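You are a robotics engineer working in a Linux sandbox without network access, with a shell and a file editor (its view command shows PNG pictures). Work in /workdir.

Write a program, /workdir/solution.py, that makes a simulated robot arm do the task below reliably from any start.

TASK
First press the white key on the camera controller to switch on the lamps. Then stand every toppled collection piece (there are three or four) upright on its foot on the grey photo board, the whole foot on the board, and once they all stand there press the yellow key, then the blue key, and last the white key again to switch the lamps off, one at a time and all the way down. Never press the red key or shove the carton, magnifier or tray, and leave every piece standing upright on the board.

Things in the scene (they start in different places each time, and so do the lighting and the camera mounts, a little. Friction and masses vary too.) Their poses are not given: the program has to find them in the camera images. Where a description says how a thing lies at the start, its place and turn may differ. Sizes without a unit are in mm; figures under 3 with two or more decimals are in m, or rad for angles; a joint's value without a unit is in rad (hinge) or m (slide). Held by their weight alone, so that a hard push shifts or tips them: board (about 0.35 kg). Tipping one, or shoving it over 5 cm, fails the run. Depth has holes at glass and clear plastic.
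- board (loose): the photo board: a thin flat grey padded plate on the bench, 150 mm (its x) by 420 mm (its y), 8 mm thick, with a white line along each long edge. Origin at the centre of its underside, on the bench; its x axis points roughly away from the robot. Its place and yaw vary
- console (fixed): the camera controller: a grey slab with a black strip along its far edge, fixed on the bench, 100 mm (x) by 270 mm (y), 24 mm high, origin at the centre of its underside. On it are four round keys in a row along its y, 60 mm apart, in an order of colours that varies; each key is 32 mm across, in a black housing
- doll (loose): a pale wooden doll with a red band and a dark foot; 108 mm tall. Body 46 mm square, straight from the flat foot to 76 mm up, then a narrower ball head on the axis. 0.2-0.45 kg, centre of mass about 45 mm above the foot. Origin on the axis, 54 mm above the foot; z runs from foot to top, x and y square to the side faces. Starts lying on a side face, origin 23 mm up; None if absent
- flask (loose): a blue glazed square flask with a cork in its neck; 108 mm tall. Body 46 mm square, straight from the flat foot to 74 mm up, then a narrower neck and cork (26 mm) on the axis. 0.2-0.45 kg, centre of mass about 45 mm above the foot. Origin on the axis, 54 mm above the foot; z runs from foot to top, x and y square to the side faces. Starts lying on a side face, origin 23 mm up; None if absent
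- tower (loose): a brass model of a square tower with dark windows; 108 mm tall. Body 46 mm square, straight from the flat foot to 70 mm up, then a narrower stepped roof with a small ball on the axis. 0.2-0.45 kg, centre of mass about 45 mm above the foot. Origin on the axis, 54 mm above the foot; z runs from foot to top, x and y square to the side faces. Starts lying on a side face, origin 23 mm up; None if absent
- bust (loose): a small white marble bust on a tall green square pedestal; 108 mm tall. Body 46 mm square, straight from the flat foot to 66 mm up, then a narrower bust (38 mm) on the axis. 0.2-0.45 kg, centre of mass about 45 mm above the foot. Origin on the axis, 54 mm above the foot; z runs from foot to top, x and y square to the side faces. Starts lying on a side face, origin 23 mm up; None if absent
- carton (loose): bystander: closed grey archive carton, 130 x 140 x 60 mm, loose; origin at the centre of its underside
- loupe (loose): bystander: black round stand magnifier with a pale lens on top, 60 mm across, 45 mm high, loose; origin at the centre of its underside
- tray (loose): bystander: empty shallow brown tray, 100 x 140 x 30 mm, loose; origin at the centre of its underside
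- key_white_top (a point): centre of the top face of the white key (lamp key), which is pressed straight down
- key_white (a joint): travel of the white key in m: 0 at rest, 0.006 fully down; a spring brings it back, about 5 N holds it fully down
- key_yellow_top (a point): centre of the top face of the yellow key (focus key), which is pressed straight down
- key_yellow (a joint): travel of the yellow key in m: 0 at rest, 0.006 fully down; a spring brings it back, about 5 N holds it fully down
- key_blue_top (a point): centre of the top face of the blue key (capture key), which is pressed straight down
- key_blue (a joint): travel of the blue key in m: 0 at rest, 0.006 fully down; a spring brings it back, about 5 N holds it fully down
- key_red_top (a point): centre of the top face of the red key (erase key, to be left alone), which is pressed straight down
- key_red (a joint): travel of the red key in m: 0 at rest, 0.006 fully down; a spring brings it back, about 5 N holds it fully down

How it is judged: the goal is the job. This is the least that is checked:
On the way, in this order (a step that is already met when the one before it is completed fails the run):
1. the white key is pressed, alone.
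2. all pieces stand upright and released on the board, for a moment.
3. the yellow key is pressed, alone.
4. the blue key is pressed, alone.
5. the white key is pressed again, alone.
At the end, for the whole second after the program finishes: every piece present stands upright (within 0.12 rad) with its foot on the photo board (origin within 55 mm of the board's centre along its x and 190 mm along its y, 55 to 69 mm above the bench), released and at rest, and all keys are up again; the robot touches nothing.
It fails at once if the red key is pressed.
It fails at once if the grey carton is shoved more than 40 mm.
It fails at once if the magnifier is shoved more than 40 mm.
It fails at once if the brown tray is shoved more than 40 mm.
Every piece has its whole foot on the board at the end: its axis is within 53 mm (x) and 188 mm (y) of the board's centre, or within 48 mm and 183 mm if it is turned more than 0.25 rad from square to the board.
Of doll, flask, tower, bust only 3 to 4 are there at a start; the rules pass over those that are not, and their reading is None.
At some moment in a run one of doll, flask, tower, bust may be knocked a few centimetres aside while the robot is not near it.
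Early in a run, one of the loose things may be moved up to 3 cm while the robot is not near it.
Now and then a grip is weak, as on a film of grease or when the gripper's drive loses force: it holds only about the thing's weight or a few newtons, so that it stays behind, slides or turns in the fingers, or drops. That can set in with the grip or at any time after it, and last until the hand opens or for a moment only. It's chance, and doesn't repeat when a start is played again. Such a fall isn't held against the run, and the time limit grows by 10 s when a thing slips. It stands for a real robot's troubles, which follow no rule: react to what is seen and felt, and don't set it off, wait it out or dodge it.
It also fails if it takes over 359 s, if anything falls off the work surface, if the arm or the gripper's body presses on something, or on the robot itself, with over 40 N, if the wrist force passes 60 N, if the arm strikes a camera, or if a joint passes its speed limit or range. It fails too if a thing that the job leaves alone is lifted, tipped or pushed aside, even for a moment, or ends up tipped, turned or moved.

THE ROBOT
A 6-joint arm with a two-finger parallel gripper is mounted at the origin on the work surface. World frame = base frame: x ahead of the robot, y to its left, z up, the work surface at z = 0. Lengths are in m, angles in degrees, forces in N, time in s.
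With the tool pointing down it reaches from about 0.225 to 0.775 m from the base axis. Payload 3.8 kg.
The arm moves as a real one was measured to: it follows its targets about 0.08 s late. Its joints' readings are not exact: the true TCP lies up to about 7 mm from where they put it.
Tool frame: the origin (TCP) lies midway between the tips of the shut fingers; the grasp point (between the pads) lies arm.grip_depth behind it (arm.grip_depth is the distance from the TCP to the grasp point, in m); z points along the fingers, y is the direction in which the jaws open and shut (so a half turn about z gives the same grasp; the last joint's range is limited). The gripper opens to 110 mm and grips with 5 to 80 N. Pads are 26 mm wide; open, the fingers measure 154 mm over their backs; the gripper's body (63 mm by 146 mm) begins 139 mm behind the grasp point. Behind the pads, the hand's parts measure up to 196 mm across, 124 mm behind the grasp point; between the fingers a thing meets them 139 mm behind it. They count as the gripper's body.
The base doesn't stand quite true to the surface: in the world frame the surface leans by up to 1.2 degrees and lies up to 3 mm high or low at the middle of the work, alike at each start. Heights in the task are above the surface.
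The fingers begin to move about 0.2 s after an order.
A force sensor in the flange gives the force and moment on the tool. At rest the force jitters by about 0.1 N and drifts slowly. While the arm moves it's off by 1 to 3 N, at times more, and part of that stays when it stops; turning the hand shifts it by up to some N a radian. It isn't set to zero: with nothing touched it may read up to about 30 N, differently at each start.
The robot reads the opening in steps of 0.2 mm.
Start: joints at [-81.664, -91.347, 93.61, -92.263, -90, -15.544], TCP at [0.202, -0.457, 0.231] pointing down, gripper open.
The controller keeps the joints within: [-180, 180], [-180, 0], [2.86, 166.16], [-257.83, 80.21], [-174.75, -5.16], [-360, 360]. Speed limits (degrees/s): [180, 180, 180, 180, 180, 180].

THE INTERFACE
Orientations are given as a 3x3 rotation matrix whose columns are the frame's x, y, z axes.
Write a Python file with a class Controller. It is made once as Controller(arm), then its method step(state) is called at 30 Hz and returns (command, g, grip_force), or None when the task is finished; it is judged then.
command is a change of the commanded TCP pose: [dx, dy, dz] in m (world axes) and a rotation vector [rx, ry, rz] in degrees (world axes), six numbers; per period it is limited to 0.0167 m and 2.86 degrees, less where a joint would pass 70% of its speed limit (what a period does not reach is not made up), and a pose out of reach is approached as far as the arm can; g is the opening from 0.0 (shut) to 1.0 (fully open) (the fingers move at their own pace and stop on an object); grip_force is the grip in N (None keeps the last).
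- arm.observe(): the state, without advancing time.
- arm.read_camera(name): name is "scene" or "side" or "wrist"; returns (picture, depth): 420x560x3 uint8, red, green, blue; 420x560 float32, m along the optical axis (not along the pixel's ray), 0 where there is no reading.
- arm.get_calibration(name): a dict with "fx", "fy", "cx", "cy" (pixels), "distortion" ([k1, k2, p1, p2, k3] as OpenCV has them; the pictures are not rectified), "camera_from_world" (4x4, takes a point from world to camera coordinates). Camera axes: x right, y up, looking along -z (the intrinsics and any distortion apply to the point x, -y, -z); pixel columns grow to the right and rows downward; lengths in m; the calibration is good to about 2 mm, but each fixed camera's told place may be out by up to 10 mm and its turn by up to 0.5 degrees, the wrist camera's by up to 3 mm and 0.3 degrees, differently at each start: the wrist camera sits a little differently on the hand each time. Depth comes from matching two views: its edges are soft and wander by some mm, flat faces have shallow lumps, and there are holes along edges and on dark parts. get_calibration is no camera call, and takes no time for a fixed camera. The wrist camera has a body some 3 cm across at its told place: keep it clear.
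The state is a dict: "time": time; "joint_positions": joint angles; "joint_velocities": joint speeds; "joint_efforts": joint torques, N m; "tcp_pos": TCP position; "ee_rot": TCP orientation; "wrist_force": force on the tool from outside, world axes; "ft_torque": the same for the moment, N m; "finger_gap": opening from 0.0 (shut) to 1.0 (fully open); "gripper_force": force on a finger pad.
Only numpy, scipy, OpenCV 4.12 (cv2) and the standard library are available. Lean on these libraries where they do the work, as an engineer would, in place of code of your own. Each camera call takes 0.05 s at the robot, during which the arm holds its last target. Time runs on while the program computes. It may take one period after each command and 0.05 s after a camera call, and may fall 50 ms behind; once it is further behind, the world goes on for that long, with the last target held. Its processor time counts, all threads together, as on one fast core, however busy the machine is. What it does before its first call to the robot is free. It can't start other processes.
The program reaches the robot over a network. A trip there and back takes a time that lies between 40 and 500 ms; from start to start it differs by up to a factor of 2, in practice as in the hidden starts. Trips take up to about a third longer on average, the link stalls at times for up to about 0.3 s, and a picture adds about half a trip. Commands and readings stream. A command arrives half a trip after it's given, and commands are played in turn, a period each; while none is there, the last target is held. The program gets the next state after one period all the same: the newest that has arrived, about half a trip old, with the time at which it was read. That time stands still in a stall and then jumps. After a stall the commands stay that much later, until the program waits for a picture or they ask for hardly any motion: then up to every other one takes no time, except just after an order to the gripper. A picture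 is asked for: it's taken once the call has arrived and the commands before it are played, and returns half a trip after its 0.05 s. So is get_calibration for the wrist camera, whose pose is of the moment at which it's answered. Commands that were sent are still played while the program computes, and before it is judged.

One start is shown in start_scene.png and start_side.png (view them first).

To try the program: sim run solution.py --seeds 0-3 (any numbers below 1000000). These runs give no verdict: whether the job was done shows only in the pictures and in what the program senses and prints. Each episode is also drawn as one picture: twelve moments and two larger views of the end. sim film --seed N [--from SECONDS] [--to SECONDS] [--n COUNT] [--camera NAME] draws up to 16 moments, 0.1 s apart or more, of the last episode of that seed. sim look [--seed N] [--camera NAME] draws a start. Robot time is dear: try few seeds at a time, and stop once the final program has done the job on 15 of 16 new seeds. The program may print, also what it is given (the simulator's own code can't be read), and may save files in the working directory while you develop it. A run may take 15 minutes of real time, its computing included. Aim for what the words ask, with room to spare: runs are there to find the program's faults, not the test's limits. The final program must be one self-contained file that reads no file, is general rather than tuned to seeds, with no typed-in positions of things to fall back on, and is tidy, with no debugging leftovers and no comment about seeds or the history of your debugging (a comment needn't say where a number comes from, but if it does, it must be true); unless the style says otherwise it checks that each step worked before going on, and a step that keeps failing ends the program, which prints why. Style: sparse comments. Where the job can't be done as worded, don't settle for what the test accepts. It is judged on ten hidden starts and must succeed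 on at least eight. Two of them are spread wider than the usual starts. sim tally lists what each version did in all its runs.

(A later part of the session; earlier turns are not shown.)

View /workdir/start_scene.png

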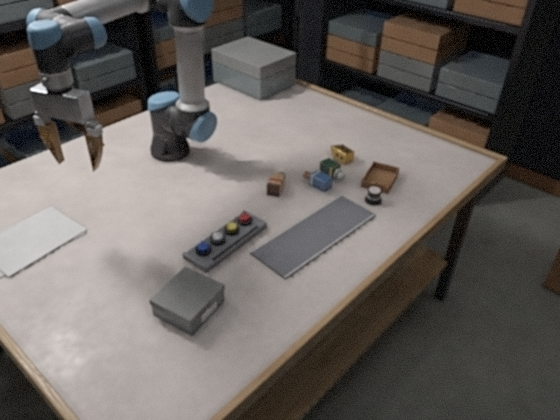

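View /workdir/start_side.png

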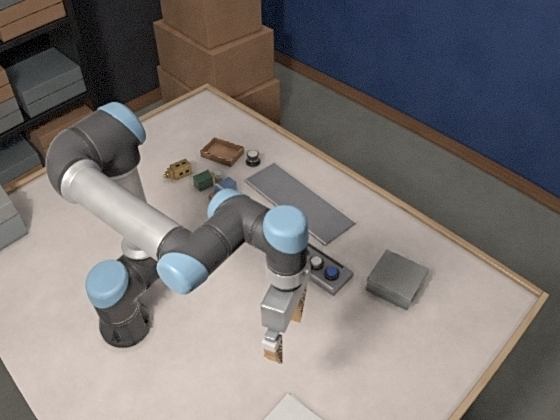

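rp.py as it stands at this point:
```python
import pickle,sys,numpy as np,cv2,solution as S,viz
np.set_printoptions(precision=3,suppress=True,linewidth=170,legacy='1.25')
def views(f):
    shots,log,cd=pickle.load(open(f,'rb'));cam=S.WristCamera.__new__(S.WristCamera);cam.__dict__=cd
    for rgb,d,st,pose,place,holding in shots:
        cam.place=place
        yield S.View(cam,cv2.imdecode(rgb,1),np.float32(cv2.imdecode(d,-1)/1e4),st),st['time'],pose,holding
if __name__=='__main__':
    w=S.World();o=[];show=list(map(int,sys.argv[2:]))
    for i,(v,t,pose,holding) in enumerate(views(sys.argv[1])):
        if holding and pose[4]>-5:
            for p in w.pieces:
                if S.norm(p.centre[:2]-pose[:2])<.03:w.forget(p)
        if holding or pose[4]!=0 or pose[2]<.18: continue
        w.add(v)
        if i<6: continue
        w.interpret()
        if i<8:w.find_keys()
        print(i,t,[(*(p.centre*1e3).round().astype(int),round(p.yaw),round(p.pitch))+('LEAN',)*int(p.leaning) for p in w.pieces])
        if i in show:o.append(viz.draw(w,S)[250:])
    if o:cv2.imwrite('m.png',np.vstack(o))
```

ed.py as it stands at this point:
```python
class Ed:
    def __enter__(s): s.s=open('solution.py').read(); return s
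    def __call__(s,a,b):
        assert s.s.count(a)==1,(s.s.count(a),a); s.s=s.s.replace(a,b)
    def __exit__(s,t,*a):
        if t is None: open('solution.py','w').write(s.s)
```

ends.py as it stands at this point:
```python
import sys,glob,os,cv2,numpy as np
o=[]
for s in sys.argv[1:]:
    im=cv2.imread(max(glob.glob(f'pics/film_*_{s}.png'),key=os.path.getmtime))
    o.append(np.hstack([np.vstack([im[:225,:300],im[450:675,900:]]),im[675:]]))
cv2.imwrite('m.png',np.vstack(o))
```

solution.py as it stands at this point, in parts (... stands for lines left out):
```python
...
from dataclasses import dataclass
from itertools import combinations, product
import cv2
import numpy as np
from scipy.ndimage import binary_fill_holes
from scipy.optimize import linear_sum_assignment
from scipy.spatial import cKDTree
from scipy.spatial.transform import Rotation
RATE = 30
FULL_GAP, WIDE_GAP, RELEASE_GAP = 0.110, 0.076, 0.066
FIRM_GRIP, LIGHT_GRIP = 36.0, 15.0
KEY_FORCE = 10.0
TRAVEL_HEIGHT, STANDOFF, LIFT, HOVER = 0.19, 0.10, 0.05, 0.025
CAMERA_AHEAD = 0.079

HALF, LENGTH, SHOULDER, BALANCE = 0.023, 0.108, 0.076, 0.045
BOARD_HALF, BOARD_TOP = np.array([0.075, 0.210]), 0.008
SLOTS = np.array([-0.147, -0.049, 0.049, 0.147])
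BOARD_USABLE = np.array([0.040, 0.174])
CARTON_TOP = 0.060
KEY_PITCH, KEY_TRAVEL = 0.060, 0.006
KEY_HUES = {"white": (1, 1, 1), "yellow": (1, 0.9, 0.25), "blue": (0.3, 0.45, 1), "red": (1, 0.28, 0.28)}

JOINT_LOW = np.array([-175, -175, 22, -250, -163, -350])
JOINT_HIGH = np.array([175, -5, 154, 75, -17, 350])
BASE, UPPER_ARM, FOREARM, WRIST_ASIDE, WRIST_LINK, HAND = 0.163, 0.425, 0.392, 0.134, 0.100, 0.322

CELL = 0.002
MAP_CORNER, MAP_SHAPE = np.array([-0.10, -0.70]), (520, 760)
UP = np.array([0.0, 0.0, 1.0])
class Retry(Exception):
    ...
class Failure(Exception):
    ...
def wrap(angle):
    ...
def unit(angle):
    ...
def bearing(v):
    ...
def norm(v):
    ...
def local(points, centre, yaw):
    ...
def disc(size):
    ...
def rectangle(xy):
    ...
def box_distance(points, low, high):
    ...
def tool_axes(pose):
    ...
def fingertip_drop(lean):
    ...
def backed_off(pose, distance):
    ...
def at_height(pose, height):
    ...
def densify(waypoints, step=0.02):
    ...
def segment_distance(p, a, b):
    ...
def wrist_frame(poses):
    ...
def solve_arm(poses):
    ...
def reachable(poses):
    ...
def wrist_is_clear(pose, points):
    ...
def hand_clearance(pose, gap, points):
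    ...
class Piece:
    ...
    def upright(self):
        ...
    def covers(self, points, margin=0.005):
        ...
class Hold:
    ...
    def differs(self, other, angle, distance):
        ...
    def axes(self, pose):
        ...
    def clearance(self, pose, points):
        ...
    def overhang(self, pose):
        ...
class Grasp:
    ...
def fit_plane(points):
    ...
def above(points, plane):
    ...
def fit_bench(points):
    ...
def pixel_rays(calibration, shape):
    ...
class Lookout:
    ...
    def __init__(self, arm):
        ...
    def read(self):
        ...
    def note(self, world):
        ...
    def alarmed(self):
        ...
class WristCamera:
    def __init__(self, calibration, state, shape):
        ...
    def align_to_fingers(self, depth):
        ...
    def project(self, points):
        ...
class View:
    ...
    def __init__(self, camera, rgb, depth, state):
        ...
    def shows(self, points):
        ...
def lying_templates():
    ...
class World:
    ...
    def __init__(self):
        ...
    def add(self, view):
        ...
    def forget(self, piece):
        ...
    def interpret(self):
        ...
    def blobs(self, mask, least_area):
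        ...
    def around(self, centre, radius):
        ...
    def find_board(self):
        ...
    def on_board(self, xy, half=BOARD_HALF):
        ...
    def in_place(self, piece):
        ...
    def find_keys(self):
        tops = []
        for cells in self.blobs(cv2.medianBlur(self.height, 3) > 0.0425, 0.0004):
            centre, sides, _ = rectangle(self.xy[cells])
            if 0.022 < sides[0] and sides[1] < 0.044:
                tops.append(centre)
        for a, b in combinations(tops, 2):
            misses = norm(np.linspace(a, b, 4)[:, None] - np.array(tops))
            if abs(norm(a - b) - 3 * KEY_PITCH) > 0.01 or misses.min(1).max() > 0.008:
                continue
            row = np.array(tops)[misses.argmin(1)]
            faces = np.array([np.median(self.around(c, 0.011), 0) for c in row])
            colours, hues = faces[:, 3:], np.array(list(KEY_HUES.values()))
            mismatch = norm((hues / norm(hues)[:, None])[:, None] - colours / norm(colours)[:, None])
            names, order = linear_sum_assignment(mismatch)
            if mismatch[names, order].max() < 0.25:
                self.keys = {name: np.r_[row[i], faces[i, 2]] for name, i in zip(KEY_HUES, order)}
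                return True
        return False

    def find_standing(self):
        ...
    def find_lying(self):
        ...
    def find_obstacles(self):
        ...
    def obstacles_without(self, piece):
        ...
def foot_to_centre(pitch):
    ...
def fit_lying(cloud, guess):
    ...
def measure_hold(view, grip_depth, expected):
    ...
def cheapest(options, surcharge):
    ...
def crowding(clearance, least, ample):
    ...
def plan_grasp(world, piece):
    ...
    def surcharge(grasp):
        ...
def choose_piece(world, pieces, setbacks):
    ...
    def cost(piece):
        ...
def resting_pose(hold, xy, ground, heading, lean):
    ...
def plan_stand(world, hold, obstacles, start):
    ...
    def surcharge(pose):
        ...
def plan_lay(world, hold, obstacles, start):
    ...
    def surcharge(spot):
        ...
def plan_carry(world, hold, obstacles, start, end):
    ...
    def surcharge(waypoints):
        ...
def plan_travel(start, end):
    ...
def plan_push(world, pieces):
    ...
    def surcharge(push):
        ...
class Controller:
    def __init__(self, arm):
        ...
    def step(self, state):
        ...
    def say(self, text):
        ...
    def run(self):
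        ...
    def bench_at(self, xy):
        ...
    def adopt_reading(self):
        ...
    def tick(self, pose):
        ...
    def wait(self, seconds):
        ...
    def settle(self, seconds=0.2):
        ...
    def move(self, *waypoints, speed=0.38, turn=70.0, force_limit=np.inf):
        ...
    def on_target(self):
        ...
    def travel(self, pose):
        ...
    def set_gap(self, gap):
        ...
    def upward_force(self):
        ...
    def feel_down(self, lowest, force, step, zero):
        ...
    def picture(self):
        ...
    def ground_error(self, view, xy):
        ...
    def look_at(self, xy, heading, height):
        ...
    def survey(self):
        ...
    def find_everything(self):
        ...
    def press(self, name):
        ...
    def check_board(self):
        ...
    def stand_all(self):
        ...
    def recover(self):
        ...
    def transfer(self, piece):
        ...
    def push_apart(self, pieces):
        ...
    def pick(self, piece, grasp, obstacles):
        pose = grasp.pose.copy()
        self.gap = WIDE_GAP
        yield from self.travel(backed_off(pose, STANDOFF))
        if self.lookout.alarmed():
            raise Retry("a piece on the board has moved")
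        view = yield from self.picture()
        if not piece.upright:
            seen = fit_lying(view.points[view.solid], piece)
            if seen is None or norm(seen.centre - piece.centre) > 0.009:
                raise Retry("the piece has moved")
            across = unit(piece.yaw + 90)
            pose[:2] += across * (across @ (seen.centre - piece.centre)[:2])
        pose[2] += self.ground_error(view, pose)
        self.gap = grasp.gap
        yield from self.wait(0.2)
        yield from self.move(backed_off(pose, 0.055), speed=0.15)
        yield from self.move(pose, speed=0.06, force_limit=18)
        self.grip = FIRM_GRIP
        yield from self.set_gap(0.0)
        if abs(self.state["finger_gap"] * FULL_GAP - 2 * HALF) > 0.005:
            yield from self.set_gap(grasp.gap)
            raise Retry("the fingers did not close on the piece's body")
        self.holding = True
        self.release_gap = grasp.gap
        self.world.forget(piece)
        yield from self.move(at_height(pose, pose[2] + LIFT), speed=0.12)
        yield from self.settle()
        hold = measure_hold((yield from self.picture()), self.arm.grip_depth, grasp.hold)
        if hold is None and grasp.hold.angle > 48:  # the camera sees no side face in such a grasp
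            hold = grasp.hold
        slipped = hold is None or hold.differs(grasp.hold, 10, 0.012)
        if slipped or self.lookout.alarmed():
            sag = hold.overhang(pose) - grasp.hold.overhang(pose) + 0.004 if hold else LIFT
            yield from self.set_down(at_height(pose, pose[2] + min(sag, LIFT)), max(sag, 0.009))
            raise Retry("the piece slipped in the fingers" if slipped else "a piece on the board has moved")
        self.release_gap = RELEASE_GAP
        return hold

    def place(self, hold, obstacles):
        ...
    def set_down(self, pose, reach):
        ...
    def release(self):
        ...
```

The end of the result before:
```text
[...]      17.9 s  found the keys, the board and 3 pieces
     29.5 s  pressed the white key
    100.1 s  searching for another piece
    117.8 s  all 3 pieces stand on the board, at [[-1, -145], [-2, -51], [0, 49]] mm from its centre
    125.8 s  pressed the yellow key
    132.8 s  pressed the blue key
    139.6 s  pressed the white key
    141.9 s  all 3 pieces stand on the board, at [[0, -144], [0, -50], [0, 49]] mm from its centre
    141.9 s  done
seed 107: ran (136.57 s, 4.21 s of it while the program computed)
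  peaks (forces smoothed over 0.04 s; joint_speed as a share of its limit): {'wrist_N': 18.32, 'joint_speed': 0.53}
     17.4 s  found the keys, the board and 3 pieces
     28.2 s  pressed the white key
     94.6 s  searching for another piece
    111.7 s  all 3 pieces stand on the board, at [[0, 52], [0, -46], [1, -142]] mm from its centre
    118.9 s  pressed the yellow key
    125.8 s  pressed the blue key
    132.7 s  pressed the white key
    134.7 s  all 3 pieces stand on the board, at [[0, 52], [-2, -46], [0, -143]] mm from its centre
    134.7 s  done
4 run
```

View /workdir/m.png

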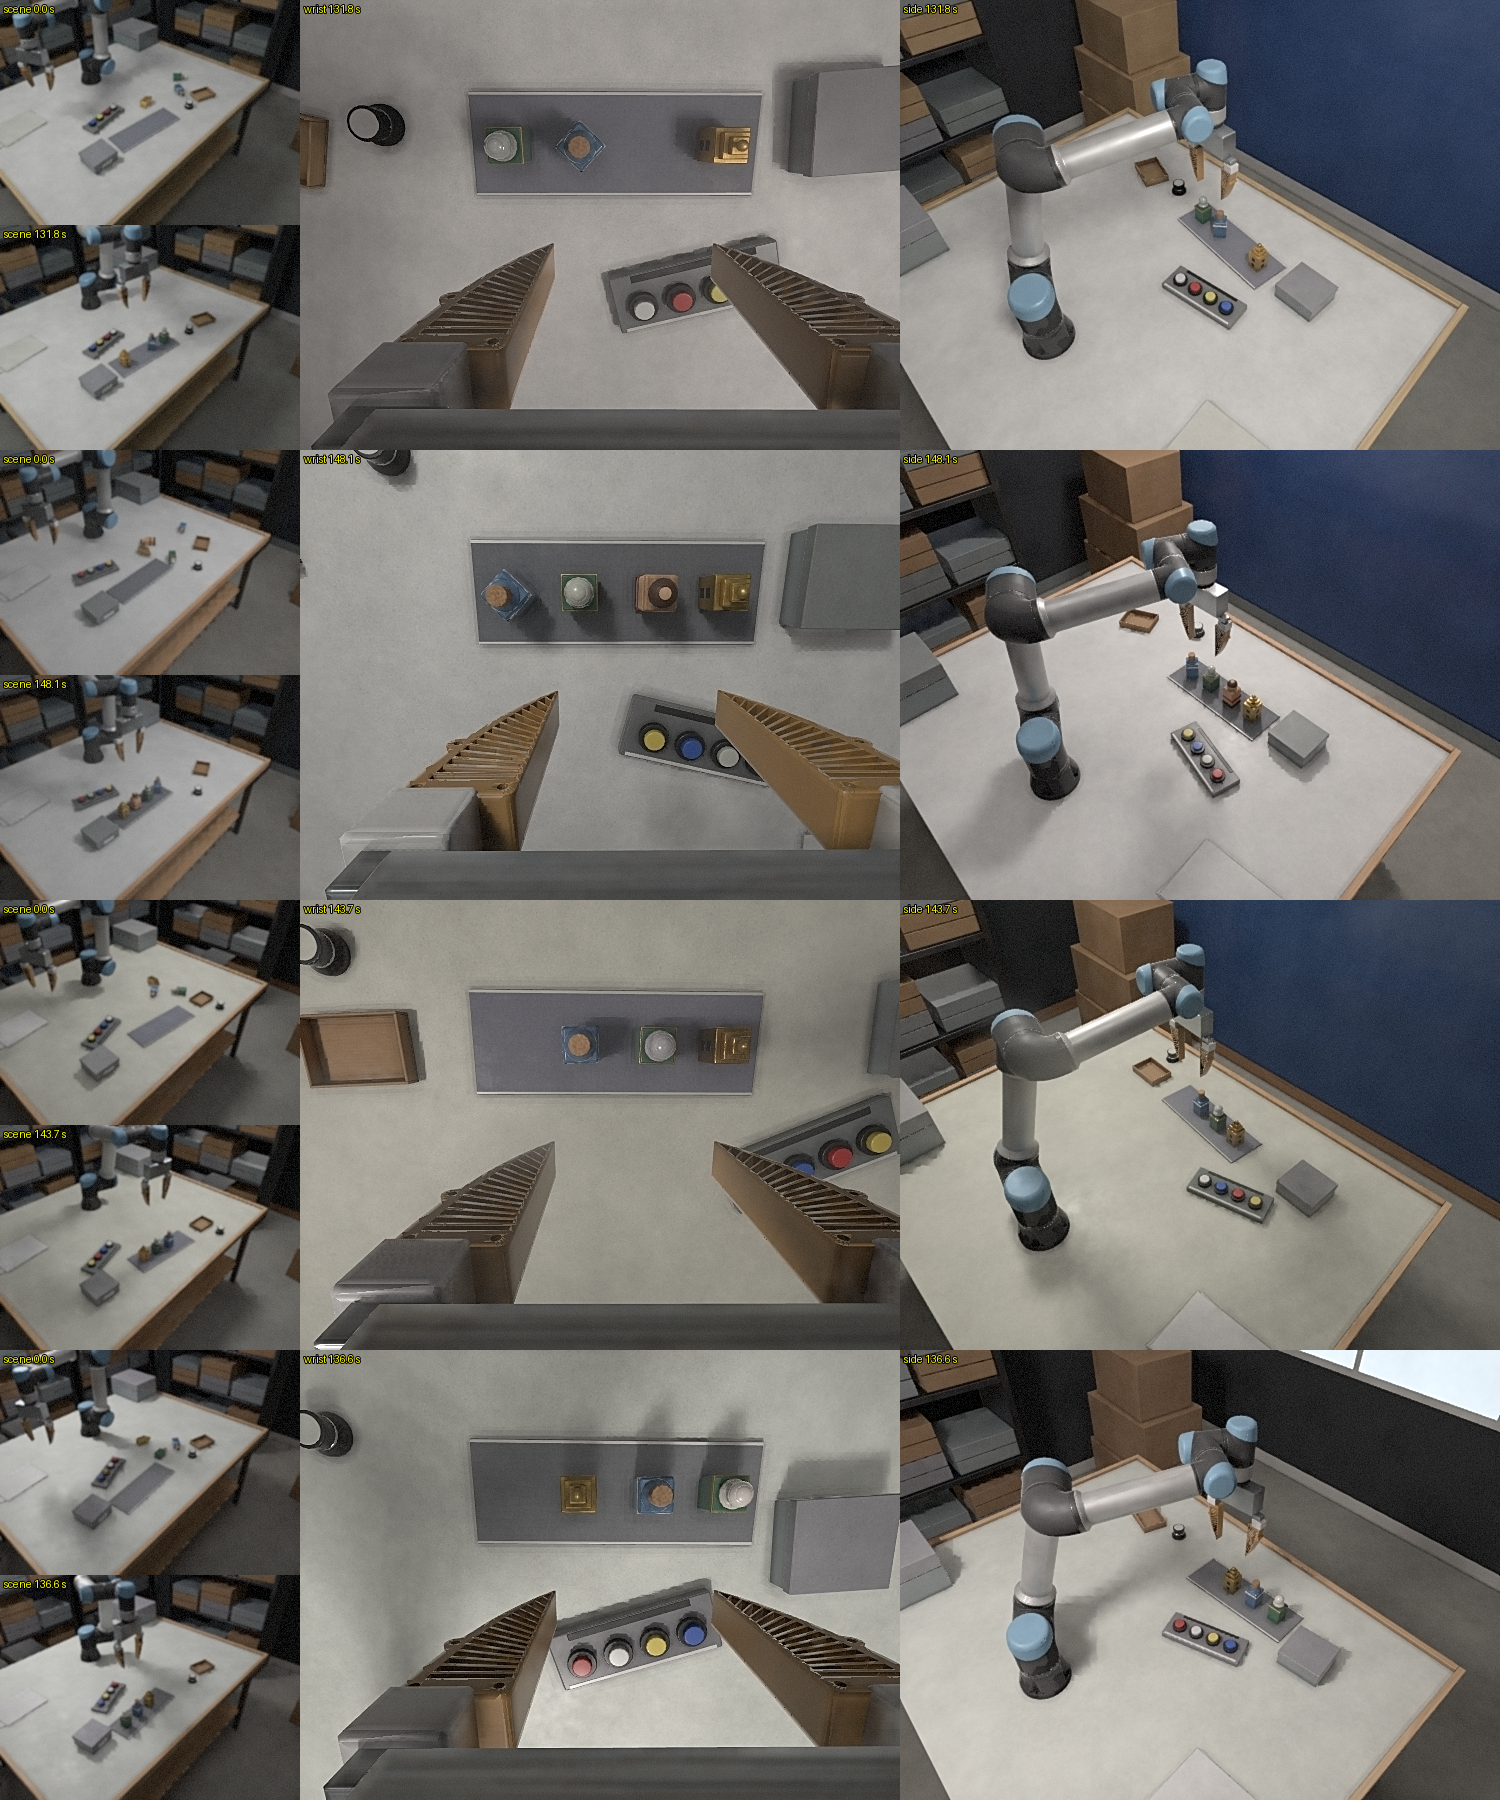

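```bash
cd /workdir; cat > t5.py <<'E'
from rp import *
import glob
for f in sorted(glob.glob('d/r_*.pkl')):
    w=S.World();mv=[];km=[];be=[]
    for i,(v,t,pose,holding) in enumerate(views(f)):
        if holding: continue
        if pose[2]<.18:
            p=min(w.pieces,key=lambda p:S.norm(p.centre-S.backed_off(pose,-.1)[:3]))
            if not p.upright:
                s=S.fit_lying(v.points[v.solid],p);mv.append(s and round(S.norm(s.centre-p.centre)*1e3,1))
            continue
        w.add(v)
        if i<6: continue
        if i<8 or abs(pose[2]-.2)<.003: w.interpret()
        if i<8:
            ok=w.find_keys()
            c=np.array([np.median(w.around(k,.011),0)[3:] for k in w.keys.values()]);h=np.array(list(S.KEY_HUES.values()))
            sd=[S.rectangle(w.xy[b]) for b in w.blobs(cv2.medianBlur(w.height,3)>.0425,.0002)]
            sd=np.array([s[1] for s in sd if min(S.norm(s[0]-k[:2]) for k in w.keys.values())<.01])
            km.append((ok,S.norm(c/S.norm(c)[:,None]-h/S.norm(h)[:,None]).round(2),sd.min().round(3),sd.max().round(3)))
    print(f,km,mv)
E
python3 t5.py
```

```text
d/r_149239.pkl [(True, array([0.03, 0.15, 0.17, 0.16]), 0.027, 0.031), (True, array([0.03, 0.15, 0.19, 0.15]), 0.028, 0.032)] [2.5, 0.5, 7.1, 2.0, 4.6, 3.2, 8.5, 5.9]
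d/r_16450.pkl [(True, array([0.04, 0.15, 0.18, 0.16]), 0.027, 0.03), (True, array([0.04, 0.15, 0.19, 0.17]), 0.028, 0.031)] [5.4, 5.2, 4.7, 5.4]
d/r_189373.pkl [(True, array([0.02, 0.18, 0.22, 0.13]), 0.028, 0.033), (True, array([0.02, 0.15, 0.15, 0.15]), 0.028, 0.031)] [3.0, 3.7, 4.2, 0.8, 5.1, 5.9, 4.5]
d/r_26666.pkl [(True, array([0.03, 0.16, 0.17, 0.14]), 0.026, 0.032), (True, array([0.03, 0.16, 0.2 , 0.2 ]), 0.027, 0.03)] [3.5, 5.0, 6.8, 1.2, 1.5, 1.8]
d/r_319586.pkl [(True, array([0.04, 0.15, 0.21, 0.2 ]), 0.028, 0.031), (True, array([0.04, 0.15, 0.23, 0.16]), 0.028, 0.032)] [6.5, 2.2, 2.7, 4.2]
d/r_346297.pkl [(True, array([0.04, 0.16, 0.23, 0.18]), 0.027, 0.03), (True, array([0.04, 0.15, 0.18, 0.17]), 0.028, 0.031)] [3.1, 4.7, 4.6, 3.6, 4.6, 1.3, 5.6]
d/r_355357.pkl [(True, array([0.03, 0.15, 0.18, 0.15]), 0.026, 0.032), (True, array([0.03, 0.17, 0.2 , 0.17]), 0.028, 0.03)] [1.8, 4.7, 5.1, 4.9, 2.1]
d/r_801943.pkl [(True, array([0.03, 0.15, 0.2 , 0.15]), 0.026, 0.03), (True, array([0.03, 0.17, 0.21, 0.16]), 0.028, 0.032)] [5.3, 3.7, 3.6, 3.4]
d/r_815714.pkl [(True, array([0.02, 0.17, 0.2 , 0.2 ]), 0.026, 0.032), (True, array([0.02, 0.18, 0.21, 0.19]), 0.028, 0.03)] []
d/r_97058.pkl [(True, array([0.04, 0.18, 0.2 , 0.19]), 0.025, 0.03), (True, array([0.04, 0.18, 0.22, 0.23]), 0.028, 0.03)] [2.8, 4.5, 2.4, 5.3, 5.9]
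```

```bash
cd /workdir; python3 - <<'E'
from ed import Ed
with Ed() as rep:
    rep('"yellow": (1, 0.9, 0.25), "blue": (0.3, 0.45, 1), "red": (1, 0.28, 0.28)','"yellow": (1, 0.9, 0.48), "blue": (0.52, 0.62, 1), "red": (1, 0.45, 0.43)')
    rep("order].max() < 0.25","order].max() < 0.3")
    rep("> 0.0425, 0.0004)","> 0.0425, 0.00025)")
    rep("0.022 < sides[0]","0.018 < sides[0]")
    rep("""            if seen is None or norm(seen.centre - piece.centre) > 0.009:
""","""            if seen is None or (np.abs(local(seen.centre, piece.centre, piece.yaw)) > (0.016, 0.008)).any():
""")
E
sed -i 's/round(S.norm(s.centre-p.centre)\*1e3,1)/list((S.local(s.centre,p.centre,p.yaw)*1e3).round().astype(int))/' t5.py; python3 t5.py
sim run solution.py --seeds 200-203 | grep -v "stood a\|drawn\|printed"; python3 ends.py 200 201 202 203
```

View /workdir/m.png

```text
d/r_149239.pkl [(True, array([0.03, 0.02, 0.03, 0.02]), 0.027, 0.031), (True, array([0.03, 0.03, 0.01, 0.03]), 0.028, 0.032)] [[2, 0], [0, 0], [7, 1], [2, 0], [4, 0], [3, 1], [8, 0], [6, -1]]
d/r_16450.pkl [(True, array([0.04, 0.01, 0.02, 0.02]), 0.027, 0.03), (True, array([0.04, 0.01, 0.01, 0.01]), 0.028, 0.031)] [[5, 0], [5, -1], [4, 1], [5, 0]]
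d/r_189373.pkl [(True, array([0.02, 0.03, 0.02, 0.05]), 0.028, 0.033), (True, array([0.02, 0.01, 0.05, 0.03]), 0.028, 0.031)] [[3, -1], [4, -1], [4, -1], [1, 0], [5, -1], [5, -1], [4, 0]]
d/r_26666.pkl [(True, array([0.03, 0.02, 0.02, 0.04]), 0.026, 0.032), (True, array([0.03, 0.02, 0.  , 0.02]), 0.027, 0.03)] [[3, 1], [5, 0], [7, 0], [-1, 1], [0, 1], [-1, 2]]
d/r_319586.pkl [(True, array([0.04, 0.04, 0.02, 0.02]), 0.028, 0.031), (True, array([0.04, 0.04, 0.03, 0.02]), 0.028, 0.032)] [[6, 0], [2, 0], [3, -1], [4, 0]]
d/r_346297.pkl [(True, array([0.04, 0.02, 0.03, 0.01]), 0.027, 0.03), (True, array([0.04, 0.02, 0.01, 0.01]), 0.028, 0.031)] [[3, 0], [4, -1], [5, 0], [4, 0], [5, 0], [1, -1], [5, -1]]
d/r_355357.pkl [(True, array([0.03, 0.01, 0.01, 0.03]), 0.026, 0.032), (True, array([0.03, 0.01, 0.01, 0.01]), 0.028, 0.03)] [[2, 0], [5, 1], [4, 0], [5, -1], [2, 1]]
d/r_801943.pkl [(True, array([0.03, 0.03, 0.01, 0.03]), 0.026, 0.03), (True, array([0.03, 0.02, 0.02, 0.02]), 0.028, 0.032)] [[5, -1], [4, -1], [4, -1], [3, -1]]
d/r_815714.pkl [(True, array([0.02, 0.02, 0.02, 0.02]), 0.026, 0.032), (True, array([0.02, 0.03, 0.02, 0.02]), 0.028, 0.03)] []
d/r_97058.pkl [(True, array([0.04, 0.02, 0.01, 0.01]), 0.025, 0.03), (True, array([0.04, 0.02, 0.03, 0.05]), 0.028, 0.03)] [[3, 0], [4, -2], [2, 0], [5, -1], [6, 0]]
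seed 200: ran (139.3 s, 4.16 s of it while the program computed)
  peaks (forces smoothed over 0.04 s; joint_speed as a share of its limit): {'wrist_N': 16.72, 'joint_speed': 0.53}
     16.5 s  found the keys, the board and 3 pieces
     25.8 s  pressed the white key
     95.4 s  searching for another piece
    112.5 s  all 3 pieces stand on the board, at [[2, -146], [-2, -49], [-1, 50]] mm from its centre
    120.6 s  pressed the yellow key
    127.7 s  pressed the blue key
    135.0 s  pressed the white key
    137.5 s  all 3 pieces stand on the board, at [[4, -146], [1, -49], [-1, 50]] mm from its centre
    137.5 s  done
seed 201: ran (149.1 s, 5.48 s of it while the program computed)
  peaks (forces smoothed over 0.04 s; joint_speed as a share of its limit): {'wrist_N': 18.05, 'joint_speed': 0.53}
     17.2 s  found the keys, the board and 4 pieces
     28.1 s  pressed the white key
    122.9 s  all 4 pieces stand on the board, at [[-2, 50], [-3, 149], [-2, -142], [-1, -48]] mm from its centre
    130.9 s  pressed the yellow key
    138.1 s  pressed the blue key
    145.4 s  pressed the white key
    147.3 s  all 4 pieces stand on the board, at [[-2, 148], [-2, -140], [-1, 51], [-1, -47]] mm from its centre
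    147.3 s  done
seed 202: ran (156.5 s, 4.67 s of it while the program computed)
  peaks (forces smoothed over 0.04 s; joint_speed as a share of its limit): {'wrist_N': 17.91, 'joint_speed': 0.54}
     16.7 s  found the keys, the board and 3 pieces
     27.5 s  pressed the white key
     89.4 s  laid the piece down for a better grasp; trying again
    114.1 s  searching for another piece
    130.3 s  all 3 pieces stand on the board, at [[-3, 144], [-10, -89], [-2, 17]] mm from its centre
    138.0 s  pressed the yellow key
    145.4 s  pressed the blue key
    152.7 s  pressed the white key
    154.7 s  all 3 pieces stand on the board, at [[-12, -89], [-2, 146], [-3, 17]] mm from its centre
    154.7 s  done
seed 203: ran (141.58 s, 5.73 s of it while the program computed)
  peaks (forces smoothed over 0.04 s; joint_speed as a share of its limit): {'wrist_N': 15.54, 'joint_speed': 0.53}
     16.5 s  found the keys, the board and 4 pieces
     26.4 s  pressed the white key
    115.3 s  all 4 pieces stand on the board, at [[-1, -144], [-2, -46], [-3, 49], [-4, 146]] mm from its centre
    123.5 s  pressed the yellow key
    130.5 s  pressed the blue key
    137.7 s  pressed the white key
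    139.8 s  all 4 pieces stand on the board, at [[-3, -145], [-1, -47], [-1, 49], [-2, 145]] mm from its centre
    139.8 s  done
4 run
```

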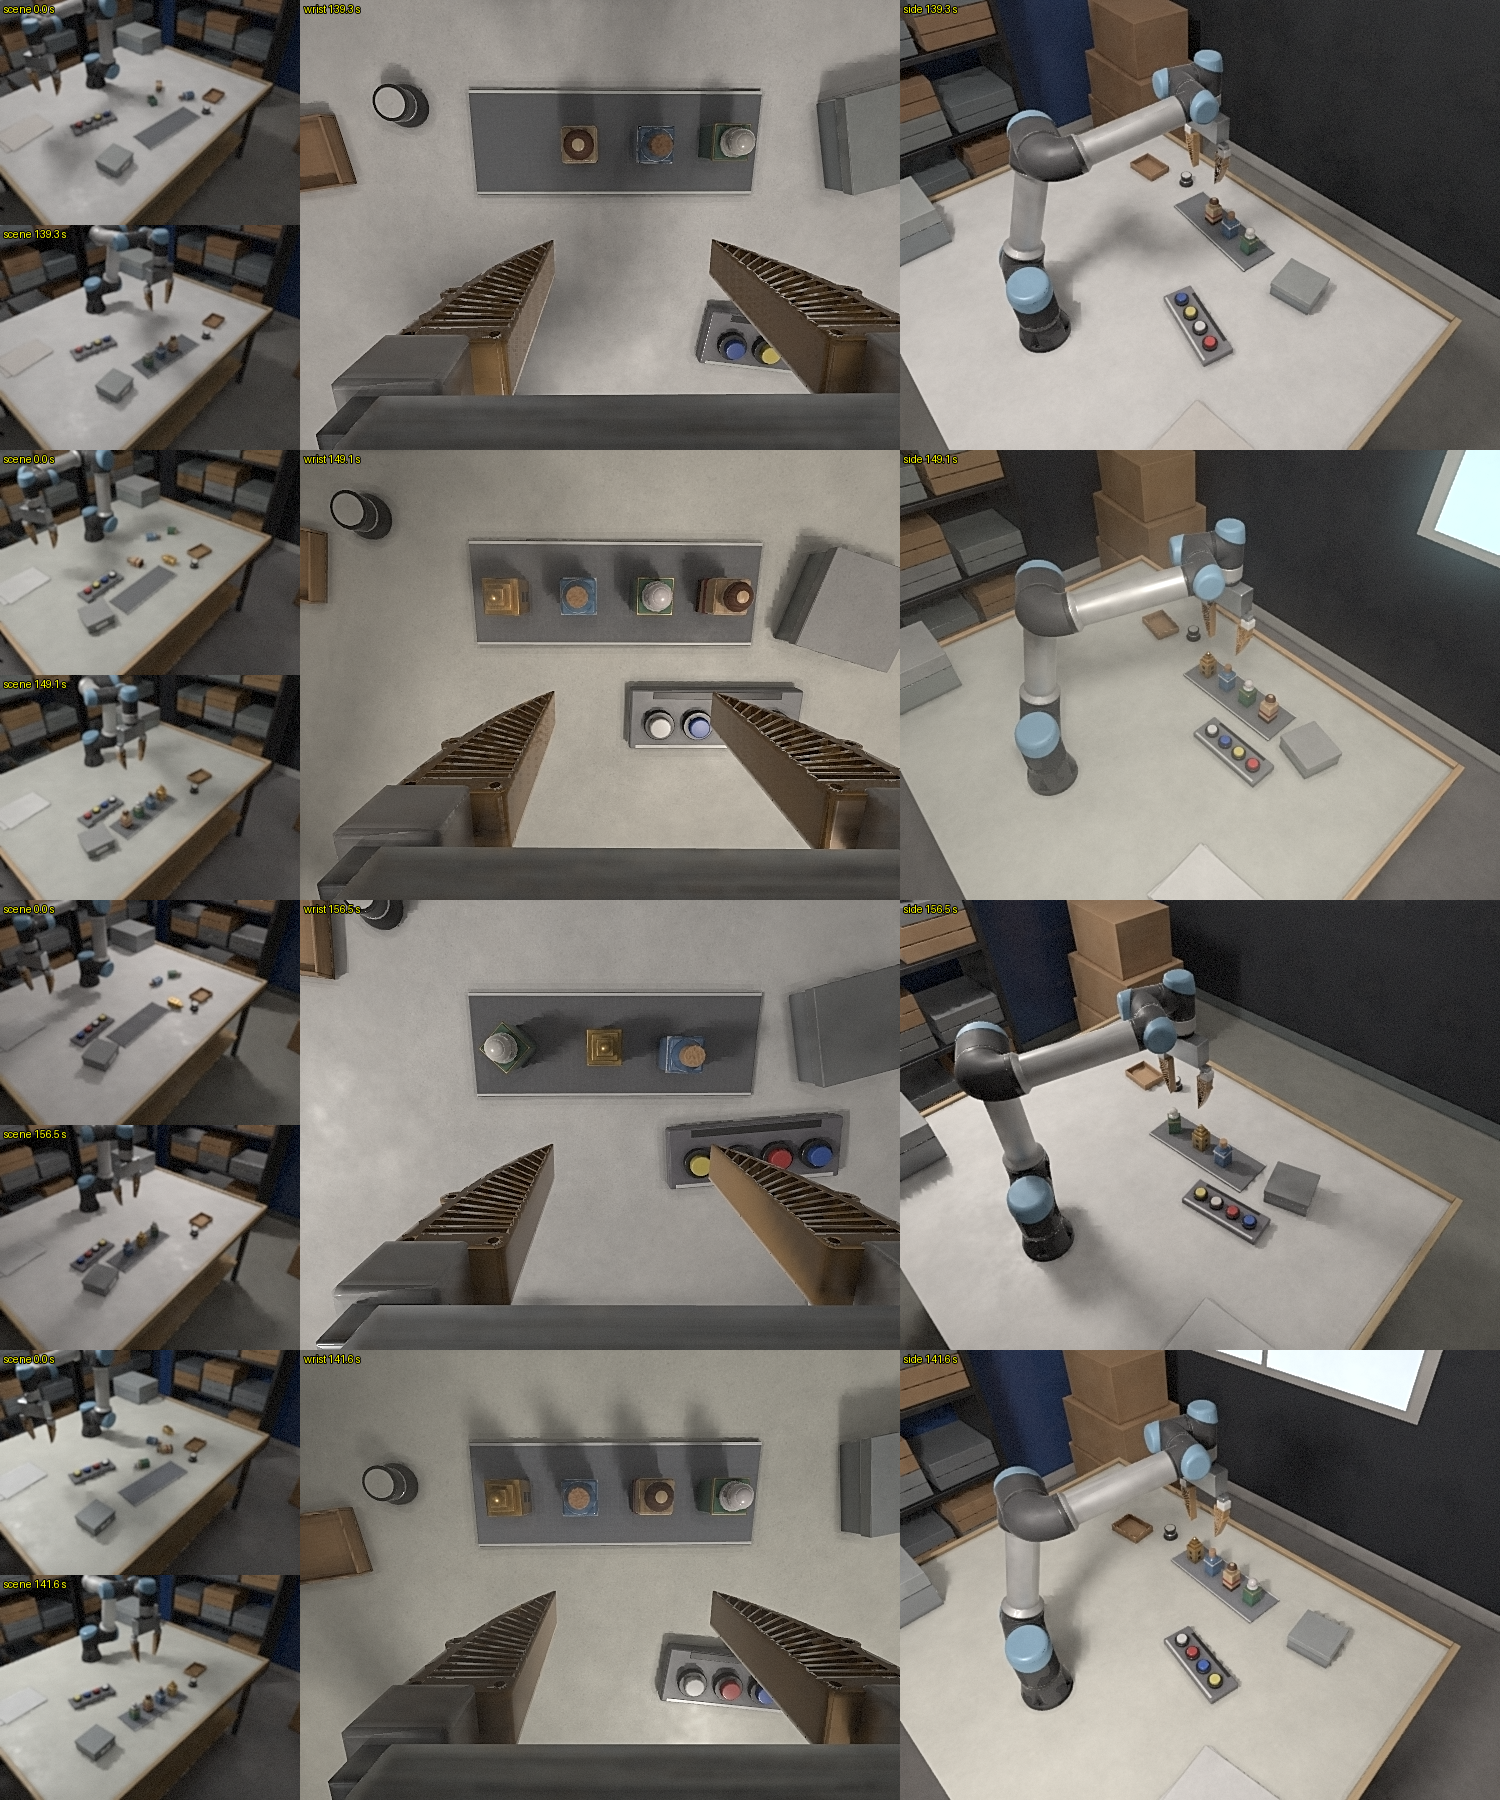

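```bash
cd /workdir; a=$(sim film --seed 202 --from 44 --to 66 --n 12 | cut -d' ' -f2); b=$(sim film --seed 202 --from 136.9 --to 151.6 --n 3 --camera wrist| cut -d' ' -f2); python3 -c "
import cv2,numpy as np
a,b=cv2.imread('$a'),cv2.imread('$b');b=cv2.resize(b,(a.shape[1],b.shape[0]*a.shape[1]//b.shape[1]));cv2.imwrite('m2.png',np.vstack([a,b]))"
sim run solution.py --seeds 204-207 | grep -v "stood a\|drawn\|printed"; python3 ends.py 204 205 206 207
```

View /workdir/m2.png

View /workdir/m.png

```text
seed 204: ran (139.47 s, 6.19 s of it while the program computed)
  peaks (forces smoothed over 0.04 s; joint_speed as a share of its limit): {'wrist_N': 14.85, 'joint_speed': 0.53}
     16.6 s  found the keys, the board and 3 pieces
     27.1 s  pressed the white key
     97.9 s  searching for another piece
    114.2 s  all 3 pieces stand on the board, at [[-2, -145], [-2, -49], [-3, 48]] mm from its centre
    121.8 s  pressed the yellow key
    128.7 s  pressed the blue key
    135.4 s  pressed the white key
    137.5 s  all 3 pieces stand on the board, at [[0, -145], [0, -49], [-3, 48]] mm from its centre
    137.5 s  done
seed 205: ran (161.09 s, 7.07 s of it while the program computed)
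  peaks (forces smoothed over 0.04 s; joint_speed as a share of its limit): {'wrist_N': 14.06, 'joint_speed': 0.53}
     16.6 s  found the keys, the board and 4 pieces
     27.4 s  pressed the white key
     63.1 s  the piece slipped out of the fingers; trying again
    135.1 s  all 4 pieces stand on the board, at [[1, -144], [-1, -46], [-1, 48], [-1, 146]] mm from its centre
    142.7 s  pressed the yellow key
    150.2 s  pressed the blue key
    157.5 s  pressed the white key
    159.3 s  all 4 pieces stand on the board, at [[0, -145], [-1, -47], [-2, 48], [-1, 146]] mm from its centre
    159.3 s  done
seed 206: ran (184.52 s, 9.59 s of it while the program computed)
  peaks (forces smoothed over 0.04 s; joint_speed as a share of its limit): {'wrist_N': 14.88, 'joint_speed': 0.53}
     17.3 s  found the keys, the board and 4 pieces
     28.4 s  pressed the white key
     40.6 s  the piece slipped out of the fingers; trying again
    117.3 s  searching for another piece
    157.6 s  all 4 pieces stand on the board, at [[0, -144], [0, -46], [-2, 52], [-2, 146]] mm from its centre
    165.9 s  pressed the yellow key
    173.1 s  pressed the blue key
    180.5 s  pressed the white key
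    182.5 s  all 4 pieces stand on the board, at [[1, -144], [-1, -47], [-2, 51], [-3, 146]] mm from its centre
    182.5 s  done
seed 207: ran (153.85 s, 5.03 s of it while the program computed)
  peaks (forces smoothed over 0.04 s; joint_speed as a share of its limit): {'wrist_N': 14.06, 'joint_speed': 0.53}
     16.3 s  found the keys, the board and 3 pieces
     26.5 s  pressed the white key
    112.6 s  searching for another piece
    129.2 s  all 3 pieces stand on the board, at [[-1, -145], [-1, -49], [-1, 51]] mm from its centre
    136.5 s  pressed the yellow key
    143.3 s  pressed the blue key
    149.9 s  pressed the white key
    152.1 s  all 3 pieces stand on the board, at [[1, -147], [-1, -50], [0, 50]] mm from its centre
    152.1 s  done
4 run
```

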